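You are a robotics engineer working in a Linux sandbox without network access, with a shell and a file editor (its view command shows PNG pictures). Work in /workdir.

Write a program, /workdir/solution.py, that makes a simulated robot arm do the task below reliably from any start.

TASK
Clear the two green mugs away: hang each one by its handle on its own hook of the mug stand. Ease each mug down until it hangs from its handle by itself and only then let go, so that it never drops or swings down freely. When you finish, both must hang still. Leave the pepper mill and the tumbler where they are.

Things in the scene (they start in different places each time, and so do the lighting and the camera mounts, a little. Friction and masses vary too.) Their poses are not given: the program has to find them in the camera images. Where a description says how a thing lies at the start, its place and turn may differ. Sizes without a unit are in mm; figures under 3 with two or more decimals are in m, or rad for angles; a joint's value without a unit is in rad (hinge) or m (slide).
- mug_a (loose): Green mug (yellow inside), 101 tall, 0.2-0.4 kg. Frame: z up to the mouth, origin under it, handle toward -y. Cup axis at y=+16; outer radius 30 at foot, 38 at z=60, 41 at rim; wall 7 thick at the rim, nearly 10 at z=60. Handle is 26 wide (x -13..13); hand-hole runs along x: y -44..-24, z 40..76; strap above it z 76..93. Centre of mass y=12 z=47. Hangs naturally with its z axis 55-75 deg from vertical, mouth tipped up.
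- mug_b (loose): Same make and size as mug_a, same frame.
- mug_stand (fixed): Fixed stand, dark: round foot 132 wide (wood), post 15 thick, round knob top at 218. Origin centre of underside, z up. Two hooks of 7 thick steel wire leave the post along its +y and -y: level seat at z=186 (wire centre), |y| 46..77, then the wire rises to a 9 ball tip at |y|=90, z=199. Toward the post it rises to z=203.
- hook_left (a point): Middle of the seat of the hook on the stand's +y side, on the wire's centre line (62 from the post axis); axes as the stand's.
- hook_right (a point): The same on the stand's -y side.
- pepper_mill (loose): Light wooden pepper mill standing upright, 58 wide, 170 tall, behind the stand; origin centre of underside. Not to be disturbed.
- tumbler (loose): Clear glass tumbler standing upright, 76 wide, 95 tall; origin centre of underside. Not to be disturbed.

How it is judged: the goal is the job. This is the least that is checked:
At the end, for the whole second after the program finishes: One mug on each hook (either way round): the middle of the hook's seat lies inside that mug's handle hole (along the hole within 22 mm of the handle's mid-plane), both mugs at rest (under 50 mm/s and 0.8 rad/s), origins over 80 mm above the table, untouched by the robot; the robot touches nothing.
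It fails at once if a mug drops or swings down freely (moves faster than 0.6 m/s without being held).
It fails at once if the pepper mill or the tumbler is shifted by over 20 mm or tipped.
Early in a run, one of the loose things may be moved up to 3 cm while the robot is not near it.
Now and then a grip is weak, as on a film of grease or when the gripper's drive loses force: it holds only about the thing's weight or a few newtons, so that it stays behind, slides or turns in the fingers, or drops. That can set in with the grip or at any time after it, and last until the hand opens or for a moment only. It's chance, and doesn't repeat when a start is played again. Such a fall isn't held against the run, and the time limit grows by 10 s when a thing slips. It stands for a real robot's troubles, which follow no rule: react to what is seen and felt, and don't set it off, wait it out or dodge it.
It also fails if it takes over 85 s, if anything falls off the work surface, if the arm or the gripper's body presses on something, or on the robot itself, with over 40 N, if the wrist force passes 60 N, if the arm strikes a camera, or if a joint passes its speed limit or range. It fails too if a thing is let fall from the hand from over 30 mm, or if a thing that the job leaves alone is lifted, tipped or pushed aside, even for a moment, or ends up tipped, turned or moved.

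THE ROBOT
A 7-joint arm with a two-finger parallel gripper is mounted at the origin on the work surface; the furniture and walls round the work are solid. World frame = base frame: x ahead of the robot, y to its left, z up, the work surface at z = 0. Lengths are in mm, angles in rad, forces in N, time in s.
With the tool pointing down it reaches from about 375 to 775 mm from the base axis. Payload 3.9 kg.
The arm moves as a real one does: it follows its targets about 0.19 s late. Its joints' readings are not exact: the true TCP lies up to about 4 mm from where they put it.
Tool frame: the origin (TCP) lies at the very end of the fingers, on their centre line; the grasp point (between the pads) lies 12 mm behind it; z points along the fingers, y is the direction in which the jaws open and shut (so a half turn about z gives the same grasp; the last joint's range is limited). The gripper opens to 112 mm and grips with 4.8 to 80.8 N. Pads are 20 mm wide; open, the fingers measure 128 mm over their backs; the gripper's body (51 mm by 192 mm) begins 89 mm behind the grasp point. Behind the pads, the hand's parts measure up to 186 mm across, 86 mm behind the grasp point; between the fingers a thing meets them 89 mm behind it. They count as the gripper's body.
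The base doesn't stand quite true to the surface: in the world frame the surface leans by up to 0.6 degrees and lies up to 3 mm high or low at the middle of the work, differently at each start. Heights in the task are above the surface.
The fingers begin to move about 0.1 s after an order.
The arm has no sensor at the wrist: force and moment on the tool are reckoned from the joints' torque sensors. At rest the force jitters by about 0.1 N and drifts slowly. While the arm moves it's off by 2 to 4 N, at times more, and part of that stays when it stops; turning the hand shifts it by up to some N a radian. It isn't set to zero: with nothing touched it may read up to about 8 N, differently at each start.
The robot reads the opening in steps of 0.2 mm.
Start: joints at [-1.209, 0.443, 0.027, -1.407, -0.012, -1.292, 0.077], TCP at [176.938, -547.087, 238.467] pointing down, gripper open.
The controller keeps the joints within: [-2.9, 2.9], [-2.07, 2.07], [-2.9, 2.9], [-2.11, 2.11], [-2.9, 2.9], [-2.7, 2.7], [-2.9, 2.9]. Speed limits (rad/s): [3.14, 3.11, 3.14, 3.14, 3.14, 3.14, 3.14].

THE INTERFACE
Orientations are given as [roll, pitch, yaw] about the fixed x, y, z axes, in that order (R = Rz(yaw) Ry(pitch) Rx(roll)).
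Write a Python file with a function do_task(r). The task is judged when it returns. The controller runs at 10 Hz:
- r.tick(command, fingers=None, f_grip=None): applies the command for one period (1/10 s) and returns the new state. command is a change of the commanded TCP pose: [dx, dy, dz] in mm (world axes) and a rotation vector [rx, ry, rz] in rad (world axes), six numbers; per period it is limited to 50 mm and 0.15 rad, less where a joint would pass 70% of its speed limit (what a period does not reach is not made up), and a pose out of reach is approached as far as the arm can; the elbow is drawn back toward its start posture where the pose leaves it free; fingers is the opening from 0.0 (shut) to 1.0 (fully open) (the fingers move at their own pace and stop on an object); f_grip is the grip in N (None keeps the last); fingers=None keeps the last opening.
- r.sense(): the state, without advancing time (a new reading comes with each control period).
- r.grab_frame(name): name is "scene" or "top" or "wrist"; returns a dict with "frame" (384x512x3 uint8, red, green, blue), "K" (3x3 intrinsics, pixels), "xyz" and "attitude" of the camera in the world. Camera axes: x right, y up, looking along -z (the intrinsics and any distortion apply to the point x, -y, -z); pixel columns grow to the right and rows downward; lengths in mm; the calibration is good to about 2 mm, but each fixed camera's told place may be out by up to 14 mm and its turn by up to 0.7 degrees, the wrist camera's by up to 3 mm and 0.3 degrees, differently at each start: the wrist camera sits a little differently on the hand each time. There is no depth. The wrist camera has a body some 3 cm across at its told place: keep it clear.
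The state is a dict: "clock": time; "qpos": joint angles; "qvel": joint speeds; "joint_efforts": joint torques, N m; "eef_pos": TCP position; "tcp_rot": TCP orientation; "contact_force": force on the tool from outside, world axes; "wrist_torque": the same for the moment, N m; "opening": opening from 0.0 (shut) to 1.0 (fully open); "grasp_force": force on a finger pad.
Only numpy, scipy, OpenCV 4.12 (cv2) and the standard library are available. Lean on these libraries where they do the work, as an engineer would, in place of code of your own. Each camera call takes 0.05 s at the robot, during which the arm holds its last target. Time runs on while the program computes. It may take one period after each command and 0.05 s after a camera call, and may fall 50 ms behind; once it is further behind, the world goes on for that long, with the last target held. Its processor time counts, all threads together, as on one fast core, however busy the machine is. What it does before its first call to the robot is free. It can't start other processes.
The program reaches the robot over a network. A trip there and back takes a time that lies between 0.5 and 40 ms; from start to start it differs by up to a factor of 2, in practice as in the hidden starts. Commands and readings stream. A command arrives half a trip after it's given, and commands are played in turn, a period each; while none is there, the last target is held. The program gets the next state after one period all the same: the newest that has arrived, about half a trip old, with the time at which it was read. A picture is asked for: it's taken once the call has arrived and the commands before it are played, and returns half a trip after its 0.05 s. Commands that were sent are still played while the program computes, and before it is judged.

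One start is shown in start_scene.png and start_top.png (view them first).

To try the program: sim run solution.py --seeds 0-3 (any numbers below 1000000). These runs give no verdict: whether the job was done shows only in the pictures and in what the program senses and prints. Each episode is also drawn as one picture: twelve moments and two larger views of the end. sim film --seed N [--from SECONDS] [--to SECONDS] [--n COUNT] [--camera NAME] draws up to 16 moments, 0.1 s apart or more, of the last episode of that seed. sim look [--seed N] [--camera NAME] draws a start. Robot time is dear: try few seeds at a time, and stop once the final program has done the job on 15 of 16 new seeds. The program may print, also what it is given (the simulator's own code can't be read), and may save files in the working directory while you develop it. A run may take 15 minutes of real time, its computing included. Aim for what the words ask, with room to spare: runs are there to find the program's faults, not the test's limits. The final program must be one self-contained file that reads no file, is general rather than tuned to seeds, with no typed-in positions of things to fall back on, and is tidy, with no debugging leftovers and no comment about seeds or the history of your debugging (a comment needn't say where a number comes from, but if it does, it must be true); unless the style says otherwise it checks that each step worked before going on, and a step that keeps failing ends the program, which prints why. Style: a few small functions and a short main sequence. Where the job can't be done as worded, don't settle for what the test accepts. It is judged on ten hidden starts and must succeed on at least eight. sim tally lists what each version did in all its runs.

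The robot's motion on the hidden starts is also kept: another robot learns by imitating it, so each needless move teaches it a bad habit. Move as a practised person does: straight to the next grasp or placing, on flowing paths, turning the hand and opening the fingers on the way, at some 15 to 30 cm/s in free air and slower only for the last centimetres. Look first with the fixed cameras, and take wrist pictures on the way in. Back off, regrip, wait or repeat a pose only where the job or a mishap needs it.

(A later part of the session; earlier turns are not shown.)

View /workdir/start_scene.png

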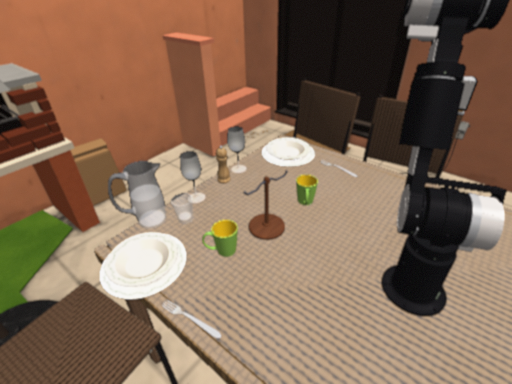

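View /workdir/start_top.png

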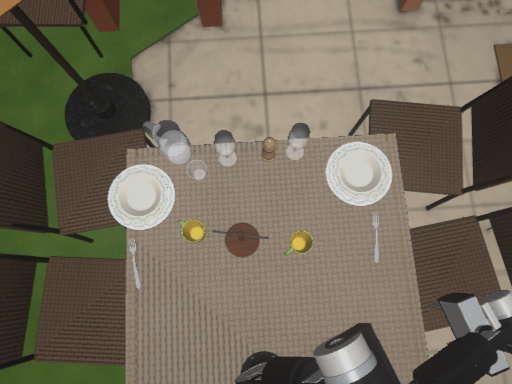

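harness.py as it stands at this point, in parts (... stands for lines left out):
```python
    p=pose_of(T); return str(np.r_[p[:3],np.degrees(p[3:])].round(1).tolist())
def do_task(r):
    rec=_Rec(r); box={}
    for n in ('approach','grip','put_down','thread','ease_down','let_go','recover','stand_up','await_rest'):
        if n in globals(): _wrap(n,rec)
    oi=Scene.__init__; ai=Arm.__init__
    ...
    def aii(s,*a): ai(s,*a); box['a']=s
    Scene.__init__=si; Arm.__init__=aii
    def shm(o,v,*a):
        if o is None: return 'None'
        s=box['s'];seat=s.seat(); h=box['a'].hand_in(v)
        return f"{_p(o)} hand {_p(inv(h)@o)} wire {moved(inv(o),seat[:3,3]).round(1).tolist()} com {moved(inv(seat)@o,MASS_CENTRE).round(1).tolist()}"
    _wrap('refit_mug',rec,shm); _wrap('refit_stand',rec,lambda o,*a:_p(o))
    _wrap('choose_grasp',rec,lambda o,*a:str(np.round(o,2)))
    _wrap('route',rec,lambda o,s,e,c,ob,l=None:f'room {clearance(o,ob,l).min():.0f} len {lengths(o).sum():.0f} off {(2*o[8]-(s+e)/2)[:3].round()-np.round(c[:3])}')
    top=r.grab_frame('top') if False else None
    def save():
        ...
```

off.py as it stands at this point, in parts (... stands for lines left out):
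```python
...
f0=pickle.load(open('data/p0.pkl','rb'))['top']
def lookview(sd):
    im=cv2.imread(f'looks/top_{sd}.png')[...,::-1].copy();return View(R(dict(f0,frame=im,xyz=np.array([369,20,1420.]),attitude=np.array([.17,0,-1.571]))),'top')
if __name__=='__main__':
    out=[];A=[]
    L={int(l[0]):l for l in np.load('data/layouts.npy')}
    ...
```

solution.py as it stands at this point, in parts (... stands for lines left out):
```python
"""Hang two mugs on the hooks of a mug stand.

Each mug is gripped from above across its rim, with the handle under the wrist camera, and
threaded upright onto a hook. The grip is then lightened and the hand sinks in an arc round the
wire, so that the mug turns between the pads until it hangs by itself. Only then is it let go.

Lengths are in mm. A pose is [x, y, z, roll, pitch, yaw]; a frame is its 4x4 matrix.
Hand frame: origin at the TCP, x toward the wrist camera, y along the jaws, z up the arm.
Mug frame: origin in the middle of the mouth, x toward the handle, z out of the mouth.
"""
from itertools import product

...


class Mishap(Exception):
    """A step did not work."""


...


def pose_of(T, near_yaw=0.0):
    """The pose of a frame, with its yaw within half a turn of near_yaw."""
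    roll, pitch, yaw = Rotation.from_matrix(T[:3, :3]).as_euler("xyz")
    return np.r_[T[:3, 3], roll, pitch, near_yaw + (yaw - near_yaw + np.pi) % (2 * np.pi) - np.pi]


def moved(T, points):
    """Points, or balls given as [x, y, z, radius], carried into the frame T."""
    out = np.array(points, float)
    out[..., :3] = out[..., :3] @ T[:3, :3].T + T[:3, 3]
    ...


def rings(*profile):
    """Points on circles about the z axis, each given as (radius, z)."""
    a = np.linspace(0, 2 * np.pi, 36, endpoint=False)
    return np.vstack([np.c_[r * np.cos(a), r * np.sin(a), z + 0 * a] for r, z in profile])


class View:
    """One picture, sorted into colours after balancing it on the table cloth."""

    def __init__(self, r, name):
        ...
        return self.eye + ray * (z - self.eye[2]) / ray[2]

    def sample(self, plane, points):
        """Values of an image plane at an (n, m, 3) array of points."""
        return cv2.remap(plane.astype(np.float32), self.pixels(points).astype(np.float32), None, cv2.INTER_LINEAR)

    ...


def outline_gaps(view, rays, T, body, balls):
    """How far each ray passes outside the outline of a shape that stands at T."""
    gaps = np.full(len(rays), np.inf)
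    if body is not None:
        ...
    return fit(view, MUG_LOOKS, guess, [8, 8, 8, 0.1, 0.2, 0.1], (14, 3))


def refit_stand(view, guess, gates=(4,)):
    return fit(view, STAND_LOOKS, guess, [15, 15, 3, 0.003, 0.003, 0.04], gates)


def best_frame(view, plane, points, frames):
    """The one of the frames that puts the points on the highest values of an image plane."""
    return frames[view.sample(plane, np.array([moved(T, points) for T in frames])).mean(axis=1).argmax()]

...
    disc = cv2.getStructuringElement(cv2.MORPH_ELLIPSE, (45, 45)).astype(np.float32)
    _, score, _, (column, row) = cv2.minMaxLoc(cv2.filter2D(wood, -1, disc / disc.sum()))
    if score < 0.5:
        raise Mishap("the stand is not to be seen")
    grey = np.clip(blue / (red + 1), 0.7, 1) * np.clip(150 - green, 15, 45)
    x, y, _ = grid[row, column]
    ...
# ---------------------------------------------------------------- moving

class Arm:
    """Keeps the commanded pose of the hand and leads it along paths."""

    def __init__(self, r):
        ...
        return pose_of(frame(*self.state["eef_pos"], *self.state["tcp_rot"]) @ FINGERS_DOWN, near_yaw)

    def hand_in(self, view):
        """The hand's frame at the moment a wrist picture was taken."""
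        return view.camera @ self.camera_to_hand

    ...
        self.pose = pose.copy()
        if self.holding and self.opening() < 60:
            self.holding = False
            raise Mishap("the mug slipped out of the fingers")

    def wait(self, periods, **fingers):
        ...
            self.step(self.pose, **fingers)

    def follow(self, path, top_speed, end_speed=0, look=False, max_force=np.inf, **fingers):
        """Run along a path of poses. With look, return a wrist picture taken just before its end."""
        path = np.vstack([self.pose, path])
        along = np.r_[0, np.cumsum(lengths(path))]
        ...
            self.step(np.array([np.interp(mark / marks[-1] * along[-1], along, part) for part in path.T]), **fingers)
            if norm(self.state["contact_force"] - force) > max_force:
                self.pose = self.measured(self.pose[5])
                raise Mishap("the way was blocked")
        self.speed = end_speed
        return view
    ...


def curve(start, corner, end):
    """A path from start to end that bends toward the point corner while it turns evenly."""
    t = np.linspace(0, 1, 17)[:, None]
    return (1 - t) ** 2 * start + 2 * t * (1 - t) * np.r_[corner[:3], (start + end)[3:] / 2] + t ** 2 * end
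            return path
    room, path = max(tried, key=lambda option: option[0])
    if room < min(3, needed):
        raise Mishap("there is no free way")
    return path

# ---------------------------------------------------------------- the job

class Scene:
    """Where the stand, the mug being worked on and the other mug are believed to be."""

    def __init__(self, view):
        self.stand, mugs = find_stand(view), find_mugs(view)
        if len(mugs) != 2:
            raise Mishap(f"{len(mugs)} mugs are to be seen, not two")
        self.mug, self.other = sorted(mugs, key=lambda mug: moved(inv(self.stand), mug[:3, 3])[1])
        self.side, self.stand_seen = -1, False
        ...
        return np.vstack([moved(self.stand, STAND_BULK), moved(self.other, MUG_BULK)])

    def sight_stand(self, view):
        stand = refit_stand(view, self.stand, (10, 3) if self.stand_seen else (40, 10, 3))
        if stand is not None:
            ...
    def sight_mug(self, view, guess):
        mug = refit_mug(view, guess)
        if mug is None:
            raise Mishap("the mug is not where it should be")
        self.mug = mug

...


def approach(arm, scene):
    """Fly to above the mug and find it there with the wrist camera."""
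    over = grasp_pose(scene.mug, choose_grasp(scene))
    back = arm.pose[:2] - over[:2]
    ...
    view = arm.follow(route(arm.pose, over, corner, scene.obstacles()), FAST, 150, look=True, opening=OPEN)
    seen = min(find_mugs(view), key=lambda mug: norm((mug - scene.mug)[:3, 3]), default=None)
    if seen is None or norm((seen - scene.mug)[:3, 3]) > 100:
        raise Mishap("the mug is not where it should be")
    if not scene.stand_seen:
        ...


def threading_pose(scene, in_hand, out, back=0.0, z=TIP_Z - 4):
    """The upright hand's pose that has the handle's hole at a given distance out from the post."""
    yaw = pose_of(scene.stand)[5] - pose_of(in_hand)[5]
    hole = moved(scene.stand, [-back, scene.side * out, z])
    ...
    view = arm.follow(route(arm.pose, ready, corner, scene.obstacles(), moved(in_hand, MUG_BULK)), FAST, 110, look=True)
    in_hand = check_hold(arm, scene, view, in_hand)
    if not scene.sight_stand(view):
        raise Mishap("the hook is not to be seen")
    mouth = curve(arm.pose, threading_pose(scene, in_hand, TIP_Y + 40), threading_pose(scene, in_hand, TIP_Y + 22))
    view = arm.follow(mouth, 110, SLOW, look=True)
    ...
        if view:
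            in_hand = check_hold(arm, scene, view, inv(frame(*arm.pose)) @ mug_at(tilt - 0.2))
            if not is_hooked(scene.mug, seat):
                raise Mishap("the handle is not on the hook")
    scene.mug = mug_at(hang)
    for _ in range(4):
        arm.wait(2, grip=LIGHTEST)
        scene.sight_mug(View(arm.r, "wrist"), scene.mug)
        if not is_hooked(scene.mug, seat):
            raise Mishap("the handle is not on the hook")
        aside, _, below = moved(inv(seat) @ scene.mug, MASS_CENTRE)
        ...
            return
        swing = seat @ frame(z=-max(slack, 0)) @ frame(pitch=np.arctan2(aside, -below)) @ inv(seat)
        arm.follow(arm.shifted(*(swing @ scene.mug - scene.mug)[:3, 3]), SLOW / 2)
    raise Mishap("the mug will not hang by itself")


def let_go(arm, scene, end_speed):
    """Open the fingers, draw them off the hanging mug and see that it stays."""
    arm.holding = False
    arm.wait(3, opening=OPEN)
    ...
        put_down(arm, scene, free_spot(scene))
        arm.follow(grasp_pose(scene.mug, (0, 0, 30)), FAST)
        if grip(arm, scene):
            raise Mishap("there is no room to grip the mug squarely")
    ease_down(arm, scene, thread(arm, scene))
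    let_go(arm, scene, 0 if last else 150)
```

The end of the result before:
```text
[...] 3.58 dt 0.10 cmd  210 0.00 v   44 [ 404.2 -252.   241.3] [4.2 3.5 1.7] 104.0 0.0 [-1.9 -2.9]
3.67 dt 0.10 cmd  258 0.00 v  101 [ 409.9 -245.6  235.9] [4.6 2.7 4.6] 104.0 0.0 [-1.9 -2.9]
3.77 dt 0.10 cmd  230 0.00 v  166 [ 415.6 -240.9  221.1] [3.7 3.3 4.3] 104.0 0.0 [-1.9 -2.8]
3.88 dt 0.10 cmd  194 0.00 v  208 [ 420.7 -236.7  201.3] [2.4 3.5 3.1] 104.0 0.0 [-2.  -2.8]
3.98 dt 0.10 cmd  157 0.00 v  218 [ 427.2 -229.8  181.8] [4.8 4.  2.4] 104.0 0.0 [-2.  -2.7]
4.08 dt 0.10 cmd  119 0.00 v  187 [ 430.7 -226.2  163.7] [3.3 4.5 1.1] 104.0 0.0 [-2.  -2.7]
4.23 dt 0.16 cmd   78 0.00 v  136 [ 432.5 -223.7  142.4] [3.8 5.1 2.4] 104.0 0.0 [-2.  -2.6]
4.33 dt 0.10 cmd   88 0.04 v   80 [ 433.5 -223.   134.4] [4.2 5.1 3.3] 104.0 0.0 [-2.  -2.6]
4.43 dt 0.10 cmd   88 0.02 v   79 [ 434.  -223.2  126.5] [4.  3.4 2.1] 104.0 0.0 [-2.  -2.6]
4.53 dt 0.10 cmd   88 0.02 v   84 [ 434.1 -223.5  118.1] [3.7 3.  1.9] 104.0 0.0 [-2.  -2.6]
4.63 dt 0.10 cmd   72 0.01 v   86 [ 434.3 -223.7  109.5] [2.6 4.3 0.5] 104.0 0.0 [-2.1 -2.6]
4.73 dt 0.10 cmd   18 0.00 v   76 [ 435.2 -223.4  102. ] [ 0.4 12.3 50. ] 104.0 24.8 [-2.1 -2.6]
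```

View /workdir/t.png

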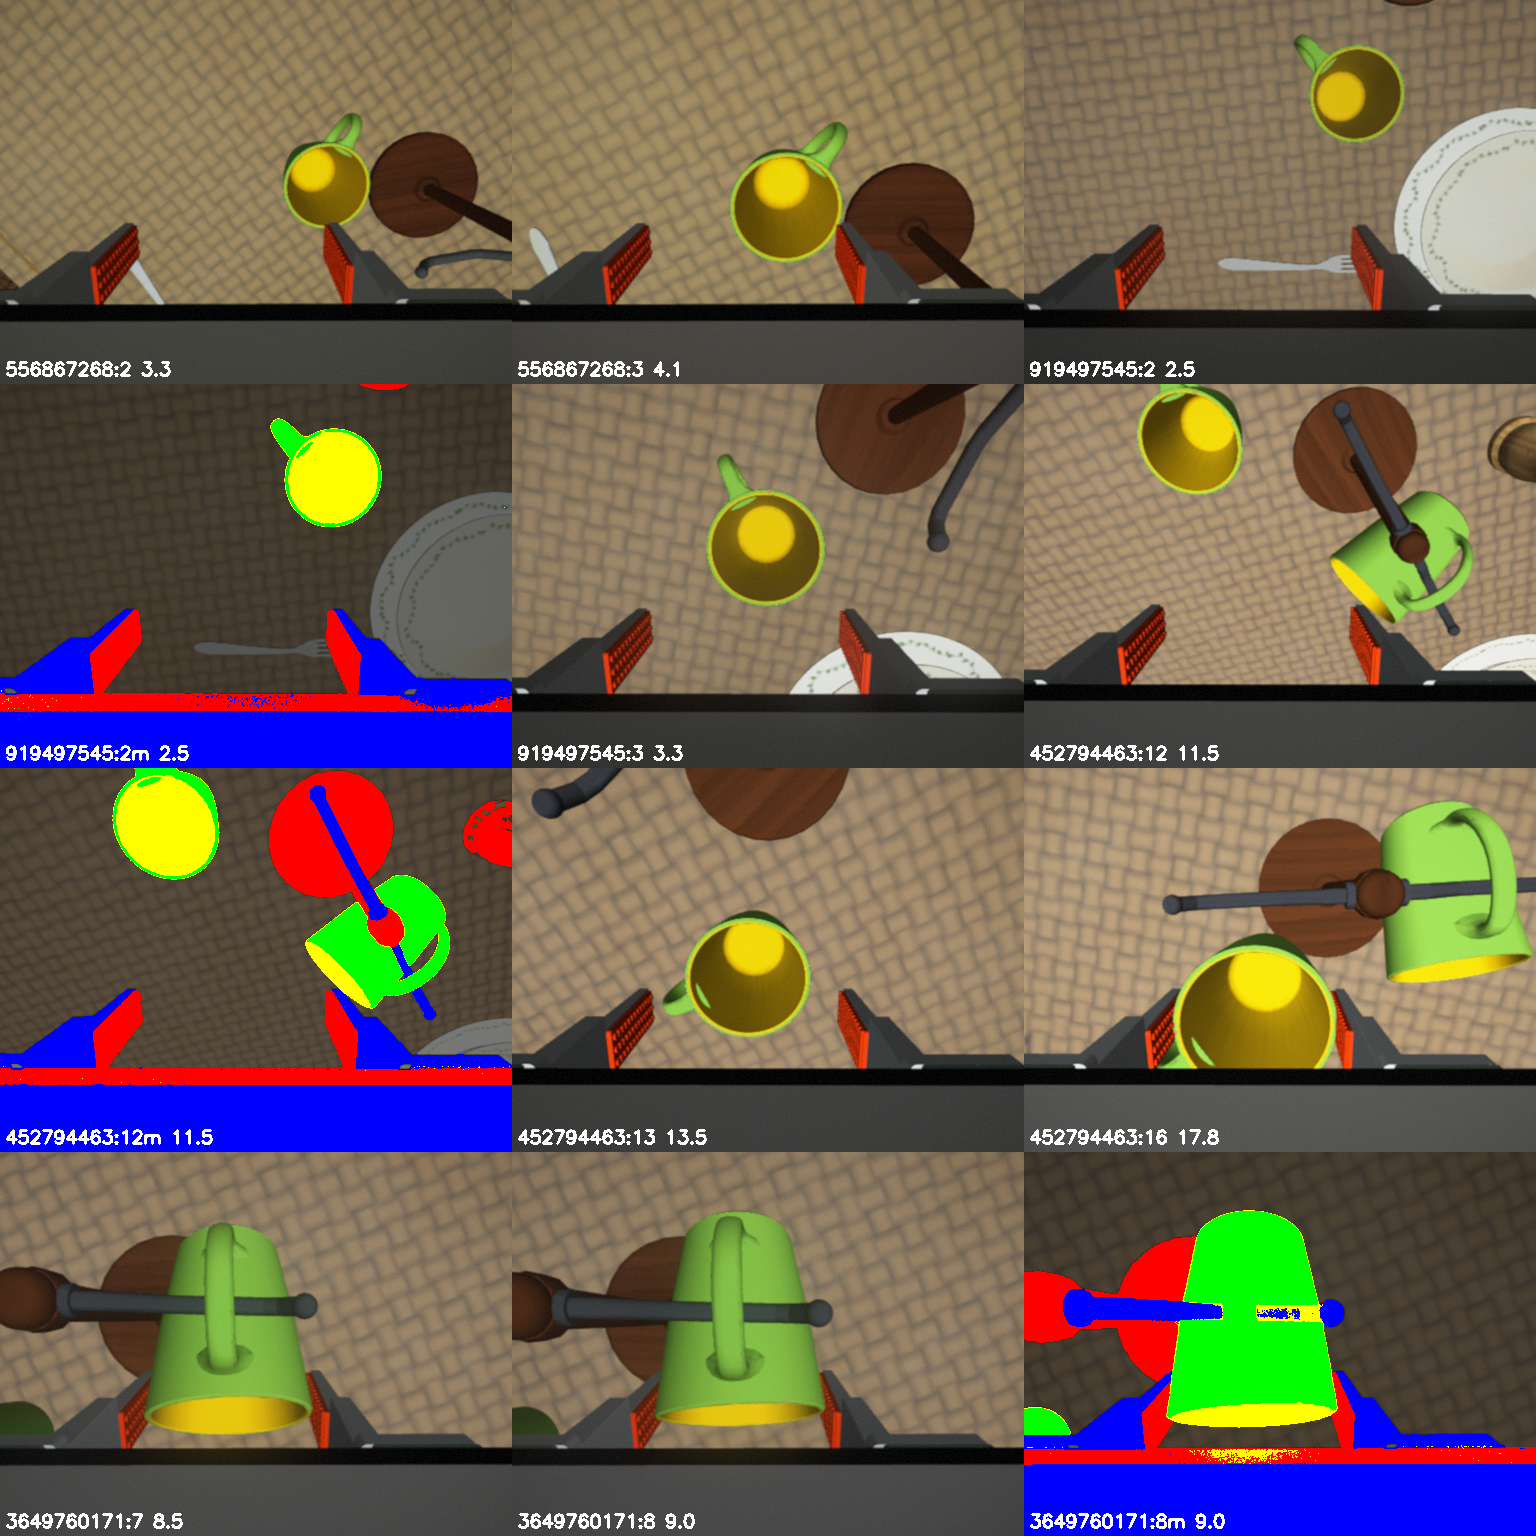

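```bash
cd /workdir; cat > lag.py <<'EOF'
import pickle,glob,numpy as np,sys
np.set_printoptions(suppress=True,linewidth=170,precision=1)
for fn in sorted(glob.glob('data/run_*.pkl')):
    log,fr,notes=pickle.load(open(fn,'rb'))
    t=np.array([s['clock'] for *_,s in log]);P=np.array([s['eef_pos'] for *_,s in log]);C=P[0]+np.cumsum([c[:3] for c,*_ in log],0)
    T=np.ravel(np.c_[t-.0999,t]);CC=np.stack([np.vstack([P[0],C[:-1]]),C],1).reshape(-1,3)
    o=[]
    for lag in(.12,.14,.16,.18,.2):
        E=np.mean([np.c_[[np.interp(t-lag+d,T,CC[:,k]) for k in range(3)]].T for d in(-.05,0,.05)],0)
        e=np.linalg.norm(P-E,axis=1);o.append((e.mean().round(1),e.max().round(1)))
    print(fn,np.ravel(o))
EOF
python3 lag.py
```

```text
data/run_1496881227.pkl [ 9.  26.1  7.2 21.2  5.6 16.7  4.1 12.   3.   7.9]
data/run_2290568247.pkl [10.2 26.9  8.1 21.5  6.1 16.2  4.2 10.9  2.6  7.9]
data/run_2772277130.pkl [10.5 27.5  8.3 22.4  6.3 17.4  4.5 12.7  3.1 10.2]
data/run_3649760171.pkl [10.8 23.7  8.6 18.6  6.5 13.6  4.4  8.6  2.6  6.6]
data/run_452794463.pkl [ 8.8 23.5  7.  18.7  5.4 13.7  3.9  9.7  2.8  7.3]
data/run_556867268.pkl [15.9 37.1 13.8 34.1 11.8 31.1 10.  28.3  8.5 26. ]
data/run_917165410.pkl [ 9.5 22.6  7.6 18.   5.7 14.   4.   9.9  2.9  7.7]
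data/run_919497545.pkl [14.2 21.7 11.2 17.   8.3 12.5  5.4  8.1  2.8  5.9]
```

```bash
cd /workdir; cat > solution.py <<'EOF'
"""Hang two mugs on the hooks of a mug stand.

Each mug is gripped from above across its rim, with the handle under the wrist camera, and
threaded upright onto a hook. The grip is then lightened and the hand sinks in an arc round the
wire, so that the mug turns between the pads until it hangs by itself. Only then is it let go.

Lengths are in mm. A pose is [x, y, z, roll, pitch, yaw]; a frame is its 4x4 matrix.
Hand frame: origin at the TCP, x toward the wrist camera, y along the jaws, z up the arm.
Mug frame: origin in the middle of the mouth, x toward the handle, z out of the mouth.
"""
from itertools import product

import cv2
import numpy as np
from numpy import radians as rad
from numpy.linalg import inv, norm
from scipy.interpolate import CubicSpline
from scipy.optimize import least_squares
from scipy.spatial.transform import Rotation

cv2.setNumThreads(0)


class Mishap(Exception):
    """A step did not work."""


# ---------------------------------------------------------------- geometry

def frame(x=0.0, y=0.0, z=0.0, roll=0.0, pitch=0.0, yaw=0.0):
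    T = np.eye(4)
    T[:3, :3] = Rotation.from_euler("xyz", [roll, pitch, yaw]).as_matrix()
    T[:3, 3] = x, y, z
    return T


def pose_of(T, near_yaw=0.0):
    """The pose of a frame, with its yaw within half a turn of near_yaw."""
    roll, pitch, yaw = Rotation.from_matrix(T[:3, :3]).as_euler("xyz")
    return np.r_[T[:3, 3], roll, pitch, near_yaw + (yaw - near_yaw + np.pi) % (2 * np.pi) - np.pi]


def moved(T, points):
    """Points, or balls given as [x, y, z, radius], carried into the frame T."""
    out = np.array(points, float)
    out[..., :3] = out[..., :3] @ T[:3, :3].T + T[:3, 3]
    return out


def apart(a, b):
    """The level distance between two frames."""
    return norm((a - b)[:2, 3])


def rings(*profile):
    """Points on circles about the z axis, each given as (radius, z)."""
    a = np.linspace(0, 2 * np.pi, 36, endpoint=False)
    return np.vstack([np.c_[r * np.cos(a), r * np.sin(a), z + 0 * a] for r, z in profile])


def mirrored(balls):
    return np.vstack([balls, balls * [1, -1, 1, 1]])


MUG_HEIGHT, RIM_RADIUS = 101, 41
CUP = rings((28.6, -101), (32.1, -89), (37.5, -41), (41.3, -1.5))
LINING = rings((38.9, -0.5))
HANDLE = mirrored(CubicSpline(range(6), [
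    [40, 4.9, -17, 3.7], [52, 2.2, -15, 3.7], [67, 1.8, -26, 3.7],
    [67.6, 1.8, -51, 3.7], [50, 2.2, -73, 3.7], [35, 4.9, -78, 3.7]])(np.linspace(0, 5, 36)))
STRAP = HANDLE[(HANDLE[:, 0] > 50) & (HANDLE[:, 2] > -45), :3]
MUG_BULK = np.array([[0, 0, -12, 43], [0, 0, -45, 40], [0, 0, -80, 36], [54, 0, -32, 21], [50, 0, -60, 21]])
MASS_CENTRE = np.array([4, 0, -54])
HOLE = np.array([52, 0, -43])           # where the wire is threaded
CROOK = np.array([58.7, 0, -29.3])      # where the wire lies when the mug hangs
HANG_TILT = np.arctan2(*(CROOK - MASS_CENTRE)[[0, 2]])
LYING_TILT, LYING_SPIN = rad(84), rad(65)       # on its side, with the handle on the table

SEAT_Y, SEAT_Z, TIP_Y, TIP_Z = 62, 186, 90, 199
WIRE = mirrored(np.array([[0, y, np.interp(y, [12, 20, 46, 77, TIP_Y], [205, 203, 189, 188, TIP_Z]), 3.5]
                          for y in range(12, TIP_Y, 2)] + [[0, TIP_Y, TIP_Z, 4.6]]))
POST = np.array([[0, 0, z, 7] for z in range(15, 196, 5)] + [[0, 0, 200, 10.8], [0, 0, 208, 10]])
FOOT = rings((65.2, 1), (65.2, 12))
STAND_BULK = np.vstack([WIRE[::-4], POST[::-3]])

# What each colour outlines: (points of a convex body, balls).
MUG_LOOKS = {"mug": (CUP, HANDLE), "lining": (LINING, None)}
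STAND_LOOKS = {"wood": (FOOT, POST), "wire": (None, WIRE)}

# Fingers, their carriers, body, camera and wrist, as boxes [x, |y|, z] from corner to corner.
HAND_BOXES = np.array([[-11, 40, 0, 11, 68, 77], [-20, 0, 77, 20, 93, 101], [-26, 0, 101, 26, 96, 185],
                       [0, 0, 172, 93, 35, 230], [-55, 0, 185, 55, 55, 400]])
SHOULDER, WRIST = np.array([0, 0, 277]), np.array([0, 0, 351])      # in the world, in the hand
REACH, TWIST = (410, 850), 3.1          # shoulder to wrist; the hand's yaw from the arm's plane
FINGERS_DOWN = frame(roll=np.pi)
PAD_ROW, TIP_ROW = 300, 222             # wrist picture: where the gripper's body and the fingertips begin

FAST, SLOW, ACCELERATION, MM_PER_RAD = 270, 70, 700, 200
PERIOD, LAG = 0.1, 0.22
FULL_OPENING, OPEN = 112, 104
FIRM, LIGHT, LIGHTEST = 40, 9, 5        # grip in N
DEEP, SHALLOW, CLEAR = 28, 18, -24      # how far the rim is between the pads
OVER_STAND, ROOM, TRIES, DEADLINE = 240, 15, 4, 80


# ---------------------------------------------------------------- seeing

def despeckled(mask):
    return cv2.morphologyEx(mask.view(np.uint8), cv2.MORPH_OPEN, np.ones((3, 3), np.uint8))


class View:
    """One picture, sorted into colours after balancing it on the table cloth."""

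    def __init__(self, r, name):
        shot = r.grab_frame(name)
        self.K, image = shot["K"], shot["frame"]
        self.camera = frame(*shot["xyz"], *shot["attitude"]) @ frame(roll=np.pi)
        self.eye = self.camera[:3, 3]
        few = image[::6, ::6]
        cloth = cv2.inRange(cv2.cvtColor(few, cv2.COLOR_RGB2HSV), (6, 16, 70), (27, 130, 255)) > 0
        gain = (150, 132, 108) / np.median(few[cloth], axis=0) if cloth.sum() > 100 else np.ones(3)
        self.rgb = red, green, blue = [
            plane * np.float32(k) for plane, k in zip(cv2.split(cv2.GaussianBlur(image, (3, 3), 0.6)), gain)]
        glaze = (green > 1.06 * red + 2) & (green > 1.3 * blue + 3)
        lining = despeckled(~glaze & (green > 0.48 * red + 0.67 * blue + 2) & (green > 1.3 * blue + 8)) > 0
        mug = glaze | lining
        dark = (green < 88) & ~mug
        wire = (dark & (red < 1.3 * blue) | (green < 115) & (red < 1.08 * blue)) & (green > 25) & ~mug
        wood = (dark | (red > 1.24 * green)) & ~wire & ~mug
        hand = wire | (red > 2.6 * green + 10)
        self.masks = {"glaze": glaze, "lining": lining, "mug": mug, "wire": wire, "wood": wood}
        self.covers = {"mug": (hand, PAD_ROW), "lining": (hand, PAD_ROW),
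                       "wire": (mug, TIP_ROW), "wood": (mug | wire, TIP_ROW)}

    def pixels(self, points):
        seen = moved(inv(self.camera), points) @ self.K.T
        return seen[..., :2] / seen[..., 2:]

    def rays(self, pixels):
        rays = np.c_[pixels, np.ones(len(pixels))] @ inv(self.K).T @ self.camera[:3, :3].T
        return rays / norm(rays, axis=1, keepdims=True)

    def sample(self, plane, points):
        """Values of an image plane at an (n, m, 3) array of points."""
        return cv2.remap(plane.astype(np.float32), self.pixels(points).astype(np.float32), None, cv2.INTER_LINEAR)

    def patches(self, mask, z, smallest, largest):
        """Where at height z the patches of a mask lie that are within reach and of a given area."""
        _, _, stats, centres = cv2.connectedComponentsWithStats(despeckled(mask))
        rays = self.rays(centres[1:])
        points = self.eye + rays * (z - self.eye[2]) / rays[:, 2:]
        areas = stats[1:, cv2.CC_STAT_AREA] * (moved(inv(self.camera), points)[:, 2] / self.K[0, 0]) ** 2
        return points[(smallest < areas) & (areas < largest) & (norm(points[:, :2], axis=1) < 800)]

    def outline(self, colour):
        """Rays through the uncovered edge of a colour in a wrist picture, in random order."""
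        cover, last_row = self.covers[colour]
        cross = cv2.getStructuringElement(cv2.MORPH_CROSS, (3, 3))
        edge = cv2.morphologyEx(despeckled(self.masks[colour]), cv2.MORPH_GRADIENT, cross)
        pixels = np.argwhere((edge > cv2.dilate(despeckled(cover), None, iterations=3))[:last_row])
        return self.rays(np.random.default_rng(0).permutation(pixels[:, ::-1])[:1000])


def outline_gaps(view, rays, T, body, balls):
    """How far each ray passes outside the outline of a shape that stands at T."""
    gaps = np.full(len(rays), np.inf)
    if body is not None:
        points = moved(T, body)
        hull = points[cv2.convexHull(view.pixels(points).astype(np.float32), returnPoints=False)[:, 0]] - view.eye
        sides = np.cross(np.roll(hull, -1, axis=0), hull)
        gaps = (rays @ sides.T * (norm(hull, axis=1) / norm(sides, axis=1))).max(axis=1)
    if balls is not None:
        centres = moved(T, balls[:, :3]) - view.eye
        passing = np.sqrt(np.abs((centres ** 2).sum(axis=1) - (rays @ centres.T) ** 2))
        gaps = np.minimum(gaps, (passing - balls[:, 3]).min(axis=1))
    return gaps


def fit(view, looks, guess, spread, gates):
    """The frame near guess at which a thing's outlines match a wrist picture, and how many edge points do.

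    spread is how unsure each part of the pose is; gates are the shrinking distances within which
    an edge is taken to belong to the thing. The count is 0 if the match is poor.
    """
    edges = {colour: view.outline(colour) for colour in looks}

    def gaps(change, rays):
        T = guess @ frame(*change * spread)
        return [outline_gaps(view, rays[colour], T, *looks[colour]) for colour in looks]

    change = np.zeros(6)
    for gate in gates:
        near = {colour: edges[colour][np.abs(gap) < gate][:110] for colour, gap in zip(looks, gaps(change, edges))}
        change = least_squares(lambda c: np.concatenate(gaps(c, near) + [c]), change,
                               loss="cauchy", f_scale=gate / 4, max_nfev=6, ftol=1e-2).x
    left = np.abs(np.concatenate(gaps(change, edges)))
    matched = (left < 1.5).sum()
    return guess @ frame(*change * spread), matched * (matched > max(120, 0.6 * (left < 8).sum()))


def fit_mug(view, guess):
    """A mug's frame in a wrist picture and the count of matching edge points, 0 if its handle is missing."""
    mug, matched = fit(view, MUG_LOOKS, guess, [8, 8, 8, 0.1, 0.2, 0.1], (14, 3))
    strap = moved(mug, STRAP)
    if 0 < view.pixels(strap)[:, 1].mean() < TIP_ROW and view.sample(view.masks["glaze"], strap[None]).mean() < 0.5:
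        matched = 0
    return mug, matched


def best_frame(view, plane, points, frames):
    """The one of the frames that puts the points on the highest values of an image plane."""
    return frames[view.sample(plane, np.array([moved(T, points) for T in frames])).mean(axis=1).argmax()]


def find_stand(view):
    """The stand in the top picture: a reddish disc within reach, with a grey bar across it."""
    red, green, blue = view.rgb
    grid = np.stack(np.meshgrid(np.arange(350, 850, 3), np.arange(-350, 350, 3), 10), axis=-1)[:, :, 0]
    wood = view.sample(np.clip((red / (green + 1) - 1.13) / 0.15, 0, 1), grid)
    disc = cv2.getStructuringElement(cv2.MORPH_ELLIPSE, (45, 45)).astype(np.float32)
    _, score, _, (column, row) = cv2.minMaxLoc(cv2.filter2D(wood, -1, disc / disc.sum()))
    if score < 0.3:
        raise Mishap("the stand is not to be seen")
    grey = np.clip(blue / (red + 1), 0.7, 1) * np.clip(150 - green, 15, 45)
    x, y, _ = grid[row, column]
    return best_frame(view, grey, WIRE[:, :3],
                      [frame(x + dx, y, yaw=rad(yaw)) for dx in range(-9, 10, 3) for yaw in range(-75, 76, 3)])


def find_upright_mugs(view, smallest=2800):
    """The mugs that stand on the table: yellow discs with a green handle beside them."""
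    red, green, _ = view.rgb
    mouths = view.patches(view.masks["lining"], MUG_HEIGHT, smallest, 7000)
    return [best_frame(view, green / (red + 1), STRAP, [frame(*mouth, yaw=rad(a)) for a in range(0, 360, 4)])
            for mouth in mouths]


def find_lying_mug(view, centre):
    """The mug that lies on its side at a green patch of a wrist picture, or None."""
    guesses = [frame(*centre, yaw=rad(yaw)) @ frame(pitch=LYING_TILT) @ frame(yaw=side * LYING_SPIN)
               @ frame(*-MASS_CENTRE) for yaw in range(0, 360, 15) for side in (1, -1)]
    edge = view.outline("mug")[:300]
    guesses.sort(key=lambda T: np.abs(outline_gaps(view, edge, T, CUP, HANDLE)).clip(0, 15).mean())
    mug, matched = max((fit_mug(view, guess) for guess in guesses[:4]), key=lambda found: found[1])
    return mug if matched else None


class Scene:
    """Where the stand, the mug being worked on and the other mug are believed to be."""

    def __init__(self, view):
        self.stand, mugs = find_stand(view), find_upright_mugs(view, smallest=1000)
        if len(mugs) != 2:
            raise Mishap(f"{len(mugs)} mugs are to be seen, not two")
        self.mug, self.other = sorted(mugs, key=lambda mug: moved(inv(self.stand), mug[:3, 3])[1])
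        self.side, self.stand_seen = -1, False
        if apart(self.other, self.seat()) < 130:        # it would be in the way at that hook
            self.swap()

    def swap(self):
        self.mug, self.other, self.side = self.other, self.mug, -self.side

    def seat(self):
        return self.stand @ frame(0, self.side * SEAT_Y, SEAT_Z)

    def obstacles(self):
        """Balls to keep clear of; they are larger as long as only the top camera has placed the stand."""
        balls = np.vstack([moved(self.stand, STAND_BULK), moved(self.other, MUG_BULK)])
        return balls + [0, 0, 0, 0 if self.stand_seen else ROOM]

    def hooked(self):
        return np.all(np.abs(moved(inv(self.mug), self.seat()[:3, 3]) - HOLE) < [15, 18, 22])

    def hanging(self, tilt, wire=CROOK):
        """The mug's frame when it is tilted by so much and the seat is at the point wire of it."""
        return self.seat() @ frame(pitch=-tilt) @ frame(*np.negative(wire))

    def sight_stand(self, view):
        gates = (10, 3) if self.stand_seen else (45, 12, 3)
        stand, matched = fit(view, STAND_LOOKS, self.stand, [15, 15, 3, 0.003, 0.003, 0.04], gates)
        if matched:
            self.stand, self.stand_seen = stand, True
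        return matched > 0

    def sight_mug(self, view, guess):
        """Find the mug near a guess, from which it may have turned as it would between the pads."""
        for pitch in 0, 0.4, -0.4:
            mug, matched = fit_mug(view, guess @ frame(pitch=pitch))
            if matched:
                self.mug = mug
                return
        raise Mishap("the mug is not where it should be")

    def sight_on_table(self, view):
        """Find the mug on the table near where it is believed to be, standing or fallen over."""
        for mug in find_upright_mugs(view):
            if apart(mug, self.mug) < 100:
                seen = view.sample(view.masks["glaze"], moved(mug, STRAP)[None]).mean() > 0.7
                self.mug = mug if seen else frame(*mug[:3, 3], yaw=pose_of(self.mug)[5])
                return
        for centre in self.loose_patches(view):
            mug = find_lying_mug(view, centre)
            if mug is not None:
                self.mug = mug
                return
        raise Mishap("the mug is not where it should be")

    def loose_patches(self, view):
        """The middles of the mug-sized green patches that are not the other mug, nearest first."""
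        free = view.masks["mug"].astype(np.uint8)
        other = view.pixels(moved(self.other, np.vstack([1.2 * CUP, HANDLE[:, :3]])))
        cv2.fillConvexPoly(free, cv2.convexHull(other.astype(np.int32)), 0)
        return sorted(view.patches(free, 37, 2500, 14000), key=lambda point: norm(point[:2] - self.mug[:2, 3]))


# ---------------------------------------------------------------- moving

class Arm:
    """Keeps the commanded pose of the hand and leads it along paths."""

    def __init__(self, r):
        self.r, self.state = r, r.sense()
        self.pose, self.speed = self.measured(0.0), 0.0
        self.trail = [np.r_[self.state["clock"], self.pose]]
        self.camera_to_hand = inv(View(r, "wrist").camera) @ frame(*self.pose)
        self.load = None        # the held mug's frame in the hand

    def measured(self, near_yaw):
        return pose_of(frame(*self.state["eef_pos"], *self.state["tcp_rot"]) @ FINGERS_DOWN, near_yaw)

    def hand_in(self, view):
        """The hand's frame at the moment a wrist picture was taken."""
        return view.camera @ self.camera_to_hand

    def opening(self):
        return self.state["opening"] * FULL_OPENING

    def step(self, pose, opening=None, grip=None):
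        turn = Rotation.from_euler("xyz", pose[3:]) * Rotation.from_euler("xyz", self.pose[3:]).inv()
        fingers = None if opening is None else opening / FULL_OPENING
        self.state = self.r.tick(np.r_[pose[:3] - self.pose[:3], turn.as_rotvec()], fingers, grip)
        self.pose = pose.copy()
        self.trail.append(np.r_[self.state["clock"], pose])
        if self.load is not None and self.opening() < 65:
            self.load = None
            raise Mishap("the mug slipped out of the fingers")

    def wait(self, periods, **fingers):
        self.speed = 0.0
        for _ in range(periods):
            self.step(self.pose, **fingers)

    def note_shortfall(self):
        """Allow for any part of the commands that the controller has dropped at its limits."""
        clock, *parts = np.array(self.trail[-8:]).T
        shortfall = self.measured(self.pose[5]) - [np.interp(clock[-1] - LAG, clock, part) for part in parts]
        if norm(shortfall[:3]) > 8 or norm(shortfall[3:]) > 0.08:
            self.pose += shortfall

    def follow(self, path, top_speed, end_speed=0, look=False, max_force=np.inf, **fingers):
        """Run along a path of poses. With look, return a wrist picture taken just before its end."""
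        path = np.vstack([self.pose, path])
        pieces = np.diff(path, axis=0)
        along = np.cumsum(np.r_[0, np.maximum(norm(pieces[:, :3], axis=1), MM_PER_RAD * norm(pieces[:, 3:], axis=1))])
        marks, gain = [0.0], ACCELERATION * PERIOD
        while marks[-1] < along[-1] or len(marks) < 3:
            braking = np.sqrt(end_speed ** 2 + ACCELERATION * max(along[-1] - marks[-1], 0.1))
            self.speed = min(max(top_speed, self.speed - gain), self.speed + gain, braking)
            marks.append(marks[-1] + self.speed * PERIOD)
        force, view = self.state["contact_force"], None
        for mark in marks[1:]:
            if look and mark == marks[-1]:
                view = View(self.r, "wrist")
            self.step(np.array([np.interp(mark / marks[-1] * along[-1], along, part) for part in path.T]), **fingers)
            if norm(self.state["contact_force"] - force) > max_force:
                self.step(self.trail[-min(5, len(self.trail))][1:])
                raise Mishap("the way was blocked")
        self.speed = end_speed
        if look:
            self.note_shortfall()
        return view

    def shifted(self, x=0.0, y=0.0, z=0.0):
        return self.pose + [x, y, z, 0, 0, 0]


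def curve(start, corner, end):
    """A path from start to end that bends toward the point corner while it turns evenly."""
    t = np.linspace(0, 1, 17)[:, None]
    return (1 - t) ** 2 * start + 2 * t * (1 - t) * np.r_[corner[:3], (start + end)[3:] / 2] + t ** 2 * end


def clearance(poses, obstacles, load=None):
    """At each pose, the room that the hand and its load have to the obstacles and to the arm's limits."""
    turns = Rotation.from_euler("xyz", poses[:, 3:]).as_matrix()
    local = (obstacles[:, :3] - poses[:, None, :3]) @ turns
    folded = np.where([False, True, False], np.abs(local), local)[:, :, None]
    gaps = norm(folded - np.clip(folded, HAND_BOXES[:, :3], HAND_BOXES[:, 3:]), axis=3).min(axis=2)
    if load is not None:
        balls = moved(load, MUG_BULK)
        gaps = np.minimum(gaps, (norm(local[:, :, None] - balls[:, :3], axis=3) - balls[:, 3]).min(axis=2))
    wrist = poses[:, :3] + turns @ WRIST - SHOULDER
    reach, twist = norm(wrist, axis=1), np.abs(poses[:, 5] - np.arctan2(wrist[:, 1], wrist[:, 0]) - 0.08)
    return np.min([(gaps - obstacles[:, 3]).min(axis=1), reach - REACH[0], REACH[1] - reach, 100 * (TWIST - twist)], 0)


def route(arm, scene, end, corner):
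    """A curve to the pose end that has room all the way, with its corner as near the wished one as may be."""
    obstacles, tried = scene.obstacles(), []
    needed = min(2 * ROOM, *clearance(np.array([arm.pose, end]), obstacles, arm.load)) - 3
    for offset in sorted(product((0, -60, 60, -140), (0, -60, 60, -140, 140), (0, 70, 150)), key=norm):
        path = curve(arm.pose, corner[:3] + offset, end)
        tried.append((clearance(path, obstacles, arm.load).min(), path))
        if tried[-1][0] >= needed:
            return path
    room, path = max(tried, key=lambda option: option[0])
    if room < min(3, needed - 3):
        raise Mishap("there is no free way")
    return path


# ---------------------------------------------------------------- taking a mug

def upright(mug):
    return mug[2, 2] > 0.8


def grasp_pose(mug, turn, lean, depth):
    """The hand's pose across the rim: turned from the handle, leaning about the jaws, the rim so deep in."""
    return pose_of(mug @ frame(pitch=lean, yaw=turn) @ frame(z=-depth), np.arctan2(mug[1, 3], mug[0, 3]) + 0.1)


def choose_grasp(scene):
    """The plainest grasp (turn, lean, depth) that has room. Only one with no turn will do for hanging."""
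    if upright(scene.mug):
        grasps = [(0, rad(lean), depth) for lean in (0, 10, -10, 20, -20, 30) for depth in (DEEP, SHALLOW)]
        grasps += [(rad(turn), rad(lean), SHALLOW)
                   for lean in (0, 15, -15, 30, -30) for turn in (25, -25, 50, -50, 130, -130)]
    else:
        side = np.sign(scene.mug[2, 1])
        grasps = [(side * rad(turn), sense * rad(lean), SHALLOW)
                  for lean in (70, 55, 85, 100) for turn, sense in ((126, 1), (-54, -1))]
    room = np.minimum(*[clearance(np.array([grasp_pose(scene.mug, turn, lean, depth - back)
                                            for turn, lean, depth in grasps]), scene.obstacles()) for back in (0, 40)])
    if room.max() < 4:
        raise Mishap("there is no room to grip the mug")
    return grasps[np.minimum(room, ROOM).argmax()]


def approach(arm, scene):
    """Fly to above the mug and find it there with the wrist camera."""
    x, y = moved(scene.mug, [0, 0, MASS_CENTRE[2]])[:2]
    yaw = grasp_pose(scene.mug, 0, 0, 0)[5] if upright(scene.mug) else arm.pose[5]
    over = np.r_[x, y, OVER_STAND, 0, 0, np.clip(yaw, *(np.arctan2(y, x) + np.array([-2.6, 2.7])))]
    corner = np.r_[(arm.pose[:2] + over[:2]) / 2, OVER_STAND + 30]
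    view = arm.follow(route(arm, scene, over, corner), FAST, 120, look=True, opening=OPEN)
    scene.sight_on_table(view)
    if not scene.stand_seen:
        scene.sight_stand(view)


def descend(arm, scene):
    """Come down to just above the mug's rim, and return the grasp that a last picture has borne out."""
    for _ in range(TRIES):
        turn, lean, depth = choose_grasp(scene)
        above = grasp_pose(scene.mug, turn, lean, CLEAR)
        corner = grasp_pose(scene.mug, turn, lean, CLEAR - np.clip(arm.pose[2] - above[2], 0, 100) / 2)
        view = arm.follow(route(arm, scene, above, corner), FAST, SLOW, look=True)
        scene.sight_mug(view, scene.mug)
        if upright(scene.mug):
            scene.mug = frame(*scene.mug[:3, 3], yaw=pose_of(scene.mug)[5])
        if not scene.stand_seen:
            scene.sight_stand(view)
        ends = np.array([grasp_pose(scene.mug, turn, lean, d) for d in (CLEAR, depth)])
        if clearance(ends, scene.obstacles()).min() > 3 and norm((ends[0] - above) / [1, 1, 2, .02, .02, .02]) < 10:
            return turn, lean, depth
    raise Mishap("the mug will not keep still")


def grip(arm, scene):
    """Grip the mug across its rim. Returns whether the grasp will do for hanging."""
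    turn, lean, depth = descend(arm, scene)
    arm.follow(curve(arm.pose, grasp_pose(scene.mug, turn, lean, CLEAR / 2), grasp_pose(scene.mug, turn, lean, depth)),
               1.2 * SLOW, max_force=15)
    arm.wait(4, opening=0, grip=FIRM)
    if arm.state["grasp_force"] < FIRM / 2:
        arm.wait(2)
    if abs(arm.opening() - 2 * RIM_RADIUS) > 6 or arm.state["grasp_force"] < FIRM / 2:
        raise Mishap("the fingers did not close firmly on the mug")
    arm.load = inv(frame(*arm.pose)) @ scene.mug
    return turn == 0


def check_hold(arm, scene, view):
    """See how the mug sits in the hand now."""
    scene.sight_mug(view, arm.hand_in(view) @ arm.load)
    arm.load = inv(arm.hand_in(view)) @ scene.mug


def tip_upright(arm, scene):
    """Raise the rim of a lying mug with a light grip, so that it turns on its foot until it hangs plumb."""
    rim, foot = moved(scene.mug, [[0, 0, 0], [0, 0, -MUG_HEIGHT]])
    end = np.r_[foot[:2], MUG_HEIGHT + 20 - SHALLOW, 0, 0, arm.pose[5]]
    arm.follow(route(arm, scene, end, np.r_[rim[:2], end[2]]), 1.5 * SLOW, grip=LIGHTEST + 1)
    arm.wait(3, grip=FIRM)
    turn = pose_of(inv(frame(pitch=np.arctan2(*arm.load[[0, 2], 2]))) @ arm.load)[5]
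    arm.load = frame(*arm.load[:3, 3], yaw=turn)
    check_hold(arm, scene, View(arm.r, "wrist"))


def free_spot(arm, scene, near):
    """A place on the table close to the point near where the held mug can be left and gripped squarely."""
    yaw = pose_of(frame(*arm.pose) @ arm.load)[5]
    offsets = sorted(product(range(-150, 51, 25), range(-150, 151, 25), (0, 50, -50)), key=norm)
    spots = [frame(near[0] + dx, near[1] + dy, near[2], yaw=yaw + rad(turn)) for dx, dy, turn in offsets]
    leaving = np.array([pose_of(spot @ inv(arm.load), arm.pose[5]) for spot in spots])
    taking = np.array([grasp_pose(spot, 0, 0, DEEP) for spot in spots])
    room = np.min([clearance(leaving, scene.obstacles(), arm.load) + 10, clearance(taking, scene.obstacles()),
                   [apart(spot, scene.stand) - 100 for spot in spots]], axis=0)
    return spots[np.minimum(room, 2 * ROOM).argmax()]


def put_down(arm, scene, near):
    """Stand the held mug on a free spot of the table and draw the fingers off it."""
    spot = free_spot(arm, scene, near)
    end = pose_of(spot @ inv(arm.load), arm.pose[5])
    above = end + [0, 0, 12, 0, 0, 0]
    arm.follow(route(arm, scene, above, np.r_[(arm.pose + end)[:2] / 2, max(arm.pose[2], above[2] + 25)]), FAST, 40)
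    arm.follow(end, 40, grip=LIGHT)
    arm.load, scene.mug = None, spot
    arm.wait(3, opening=OPEN)
    arm.follow(arm.shifted(z=DEEP - CLEAR), FAST, SLOW)


def take(arm, scene):
    """Get the mug into the hand with its handle under the camera, moving it first if it must be moved."""
    approach(arm, scene)
    for _ in range(TRIES):
        if grip(arm, scene):
            scene.taken_from = scene.mug[:3, 3]
            return
        near = scene.mug[:3, 3]
        if not upright(scene.mug):
            tip_upright(arm, scene)
            near = np.r_[arm.pose[:2], scene.stand[2, 3] + MUG_HEIGHT]
        put_down(arm, scene, near)
    raise Mishap("the mug cannot be gripped squarely")


# ---------------------------------------------------------------- hanging it

def threading_pose(arm, scene, out, back=0.0, z=TIP_Z - 4):
    """The upright hand's pose that has the handle's hole at a given distance out from the post."""
    yaw = pose_of(scene.stand)[5] - pose_of(arm.load)[5]
    hole = moved(scene.stand, [-back, scene.side * out, z])
    return np.r_[hole - moved(frame(yaw=yaw) @ arm.load, HOLE), 0, 0, yaw]


def sight_hook(arm, scene, view):
    """Place the held mug and the hook in one picture, so that the camera's errors cancel."""
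    check_hold(arm, scene, view)
    x, _, depth, roll, _, yaw = pose_of(arm.load)
    if depth < 8 or abs(x) > 10 or max(abs(roll), abs(yaw)) > 0.2 or arm.state["grasp_force"] < FIRM / 2:
        raise Mishap("the grip is giving way")
    if not scene.sight_stand(view):
        raise Mishap("the hook is not to be seen")


def carry(arm, scene):
    """Lift the gripped mug and bring its handle toward the tip of its hook."""
    arm.follow(arm.shifted(z=20), FAST, 120)
    ready = threading_pose(arm, scene, TIP_Y + 60, back=15)
    corner = np.r_[(2 * arm.pose[:2] + ready[:2]) / 3, ready[2] - 20]
    sight_hook(arm, scene, arm.follow(route(arm, scene, ready, corner), FAST, 100, look=True))


def thread(arm, scene):
    """Slide the handle over the tip and down onto the seat."""
    mouth = curve(arm.pose, threading_pose(arm, scene, TIP_Y + 45), threading_pose(arm, scene, TIP_Y + 22))
    sight_hook(arm, scene, arm.follow(mouth, 100, SLOW, look=True))
    path = [threading_pose(arm, scene, out, z=z)
            for out, z in ((TIP_Y + 15, TIP_Z - 4), (TIP_Y - 8, TIP_Z - 4), (SEAT_Y + 2, SEAT_Z + 2))]
    arm.follow(path, SLOW, SLOW / 2, max_force=12, grip=2 * LIGHT)


def check_hooked(scene):
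    if not scene.hooked():
        raise Mishap("the handle is not on the hook")


def ease_down(arm, scene):
    """Sink the hand round the wire with a light grip, so that the mug turns into its hanging pose."""
    seat, yaw = scene.seat(), arm.pose[5]
    lean = rad(np.clip((norm(seat[:2, 3]) - 490) / 6, -5, 18))      # as far as the arm's reach allows
    first = -pose_of(arm.load)[4]

    def hand_at(tilt):
        wire = [np.interp(tilt, [first, first + 0.6], [HOLE[0], CROOK[0]]), *CROOK[1:]]
        turn = [0, -lean * (tilt - first) / (HANG_TILT - first), yaw]
        rolled = 4 * (tilt + turn[1] + pose_of(arm.load)[4])        # the rim rolls along the pads as it turns
        rim = moved(frame(0, 0, 0, *turn), arm.load[:3, 3] - [rolled, 0, 0])
        return np.r_[scene.hanging(tilt, wire)[:3, 3] - rim, turn]

    tilts = np.linspace(first, HANG_TILT, 16)
    view = arm.follow([hand_at(t) for t in tilts[1:10]], SLOW, 50, look=True, max_force=20, grip=LIGHT)
    scene.sight_mug(view, frame(*(arm.hand_in(view) @ arm.load)[:3, 3], 0, -tilts[5], pose_of(seat)[5]))
    arm.load = inv(arm.hand_in(view)) @ scene.mug
    check_hooked(scene)
    arm.follow([hand_at(t) for t in tilts[10:]], SLOW, max_force=20)
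    scene.mug = scene.hanging(HANG_TILT)


def settle(arm, scene):
    """With the lightest grip, make sure that the handle bears on the wire and the weight is straight below it."""
    seat = scene.seat()
    for _ in range(TRIES):
        arm.wait(2, grip=LIGHTEST)
        view = View(arm.r, "wrist")
        scene.sight_mug(view, scene.mug)
        check_hooked(scene)
        aside, _, below = moved(inv(seat) @ scene.mug, MASS_CENTRE)
        slack = max(0, norm(CROOK - MASS_CENTRE) - np.hypot(aside, below))
        swing = seat @ frame(z=-slack) @ frame(pitch=np.arctan2(aside, -below)) @ inv(seat)
        still_to_go = (swing @ scene.mug - scene.mug + arm.hand_in(view))[:3, 3] - arm.pose[:3]
        if norm(still_to_go) < 3:
            return
        arm.follow(arm.shifted(*still_to_go), SLOW / 2)
    raise Mishap("the mug will not hang by itself")


def let_go(arm, scene, end_speed):
    """Open the fingers, draw them off the hanging mug and see that it stays."""
    arm.load = None
    arm.wait(3, opening=OPEN)
    away = arm.shifted(*scene.stand[:3, :3] @ [-35, 0, 55])
    scene.sight_mug(arm.follow(away, FAST, end_speed, look=True), scene.mug)
    check_hooked(scene)


def recover(arm, scene, way_back):
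    """After a mishap, get the hand free and find the mug again. Returns whether it hangs on its hook."""
    if arm.load is not None:
        if way_back:
            arm.follow([mark[1:] for mark in arm.trail[:way_back - 1:-1]], SLOW, max_force=30)
        arm.wait(3, grip=FIRM)
        scene.sight_mug(View(arm.r, "wrist"), frame(*arm.pose) @ frame(*arm.load[:3, 3]))
        arm.load = inv(frame(*arm.pose)) @ scene.mug
        put_down(arm, scene, scene.taken_from)
        return False
    arm.wait(2, opening=OPEN)
    rise = arm.shifted(*frame(*arm.pose)[:3, 2] * 40)
    arm.follow(curve(arm.pose, rise, np.r_[rise[:2], max(rise[2], OVER_STAND + 20), 0, 0, rise[5]]), FAST)
    arm.wait(3)
    for name in "wrist", "top", "scene":
        view = View(arm.r, name)
        for tilt in (HANG_TILT + np.array([0, -0.5, 0.5]) if name == "wrist" else []):
            mug, matched = fit_mug(view, scene.hanging(tilt))
            scene.mug = mug if matched else scene.mug
            if matched and scene.hooked():
                return True
        for centre in scene.loose_patches(view):
            scene.mug = frame(*centre[:2], MUG_HEIGHT, yaw=arm.pose[5])
            return False
    raise Mishap("the mug is nowhere to be seen")


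def hang(arm, scene, last):
    """Hang the current mug, starting again after a mishap."""
    way_back, troubled = None, False
    for _ in range(TRIES):
        try:
            if troubled and recover(arm, scene, way_back):
                return
            way_back = None
            take(arm, scene)
            carry(arm, scene)
            way_back = len(arm.trail)
            thread(arm, scene)
            ease_down(arm, scene)
            settle(arm, scene)
            let_go(arm, scene, 0 if last else 150)
            return
        except Mishap as why:
            print(f"At {arm.state['clock']:.1f} s {why}.")
            troubled = True
    raise Mishap(f"a mug could not be hung in {TRIES} tries")


def await_rest(arm):
    """Watch the mugs until they hang still."""
    arm.wait(2)
    before, calm = View(arm.r, "wrist").masks["mug"], 0
    while calm < 2:
        if arm.state["clock"] > DEADLINE:
            raise Mishap("the mugs keep swinging")
        arm.wait(1)
        now = View(arm.r, "wrist").masks["mug"]
        calm = calm + 1 if despeckled(now ^ before).sum() < 30 else 0
        before = now


def do_task(r):
    arm = Arm(r)
    try:
        scene = Scene(View(r, "top"))
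        hang(arm, scene, last=False)
        scene.swap()
        hang(arm, scene, last=True)
        await_rest(arm)
        print("Both mugs hang still.")
    except Mishap as why:
        print(f"Stopped: {why}.")
EOF
python3 - <<'EOF'
s=open('/workdir/harness.py').read()
s=s.replace("('approach','grip','put_down','thread','ease_down','let_go','recover','stand_up','await_rest')","('approach','grip','put_down','carry','thread','ease_down','settle','let_go','recover','tip_upright','await_rest')")
s=s.replace("        if o is None: return 'None'\n        s=box","        o,m=o\n        s=box").replace('return f"{_p(o)} hand','return f"n{m} {_p(o)} hand')
s=s.replace("_wrap('refit_mug',rec,shm); _wrap('refit_stand',rec,lambda o,*a:_p(o))","""_wrap('fit_mug',rec,shm)
    ss=Scene.sight_stand
    def sst(s,v): o=ss(s,v); rec.notes.append(f'{rec.t:5.1f}    sight_stand {o} {_p(s.stand)}'); return o
    Scene.sight_stand=sst
    ns=Arm.note_shortfall
    def nsf(s):
        p=s.pose.copy(); ns(s)
        if np.any(p!=s.pose): rec.notes.append(f'{rec.t:5.1f}    SHORTFALL {(s.pose-p).round(2)}')
    Arm.note_shortfall=nsf""")
s=s.replace("""lambda o,s,e,c,ob,l=None:f'room {clearance(o,ob,l).min():.0f} len {lengths(o).sum():.0f} off {(2*o[8]-(s+e)/2)[:3].round()-np.round(c[:3])}')""","""lambda o,a,s,e,c:f'room {clearance(o,s.obstacles(),a.load).min():.0f} off {((2*o[8]-(a.pose+e)/2)[:3]-c[:3]).round().astype(int).tolist()}')""")
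open('/workdir/harness.py','w').write(s)
s=open('/workdir/off.py').read()
s=s[:s.index("if __name__")]
open('/workdir/off.py','w').write(s)
EOF
cat > chk.py <<'EOF'
from off import *
import glob
bad=0
for sd in range(10,170):
    v=lookview(sd)
    try: Scene(v)
    except Mishap as e: print(sd,e)
v=lookview(71);print(v.patches(v.masks['lining'],101,300,7000))
for fn in sorted(glob.glob('data/run_*.pkl')):
    log,fr,notes=pickle.load(open(fn,'rb'))
    v=View(R(fr[3][2]),'wrist');m=find_upright_mugs(v)
    st=[n for n in notes if 'refit_stand' in n and 'f5' in n]
    print(fn,[ (P(T),n) for T,n in [fit_mug(v,x) for x in m]],st)
log,fr,notes=pickle.load(open('data/run_3649760171.pkl','rb'))
print(fit_mug(View(R(fr[8][2]),'wrist'),frame(485.8,-92.4,147.7,*rad([2.3,-60.3,-21.5])))[1])
EOF
export OMP_NUM_THREADS=1 OPENBLAS_NUM_THREADS=1; python3 chk.py
```

```text
[[ 492.1 -282.3  101. ]
 [ 443.   271.9  101. ]]
data/run_1496881227.pkl [(array([ 570.7, -178.1,  104.7,   -0.4,    0.4,  135.3]), np.int64(1312))] ['  7.5    refit_stand 32ms f5 [662.3, 86.5, 1.0, -0.5, -0.4, 9.7]']
data/run_2290568247.pkl [(array([633.6, -99. , 108.2,  -0.8,  -0.3, 132.3]), np.int64(1364))] ['  7.8    refit_stand 24ms f5 [580.4, 81.3, 5.8, 0.2, 0.1, -14.2]']
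data/run_2772277130.pkl [(array([ 558.3, -129.7,  109.6,    0. ,    1.2,  122.6]), np.int64(1364))] ['  7.0    refit_stand 24ms f5 [644.2, -14.0, 5.0, -1.0, 0.1, 14.4]']
data/run_3649760171.pkl [(array([ 547.3, -333.6,   99.8,    0.2,    1.9,   64.2]), np.int64(1320))] ['  6.0    refit_stand 20ms f5 [558.5, -57.3, -1.6, -0.2, 0.5, -23.5]']
data/run_452794463.pkl [(array([ 370.1, -323.9,  106.3,   -1. ,    0. ,   54.4]), np.int64(1329))] ['  5.7    refit_stand 21ms f5 [572.9, 29.9, -1.3, -0.6, -0.1, 15.1]']
data/run_556867268.pkl [(array([ 442.2, -203.6,  105.7,    0.7,    0.7,  115.4]), np.int64(1304))] []
data/run_917165410.pkl [(array([ 498. , -354.1,  106.2,    0.8,    2.4,   67.6]), np.int64(1343))] ['  6.3    refit_stand 36ms f5 [627.6, 101.9, 1.7, -0.1, 0.4, 26.6]']
data/run_919497545.pkl [(array([ 539.1, -229.2,  110.9,    0.1,    1.7,  129.8]), np.int64(1439))] []
1468
```

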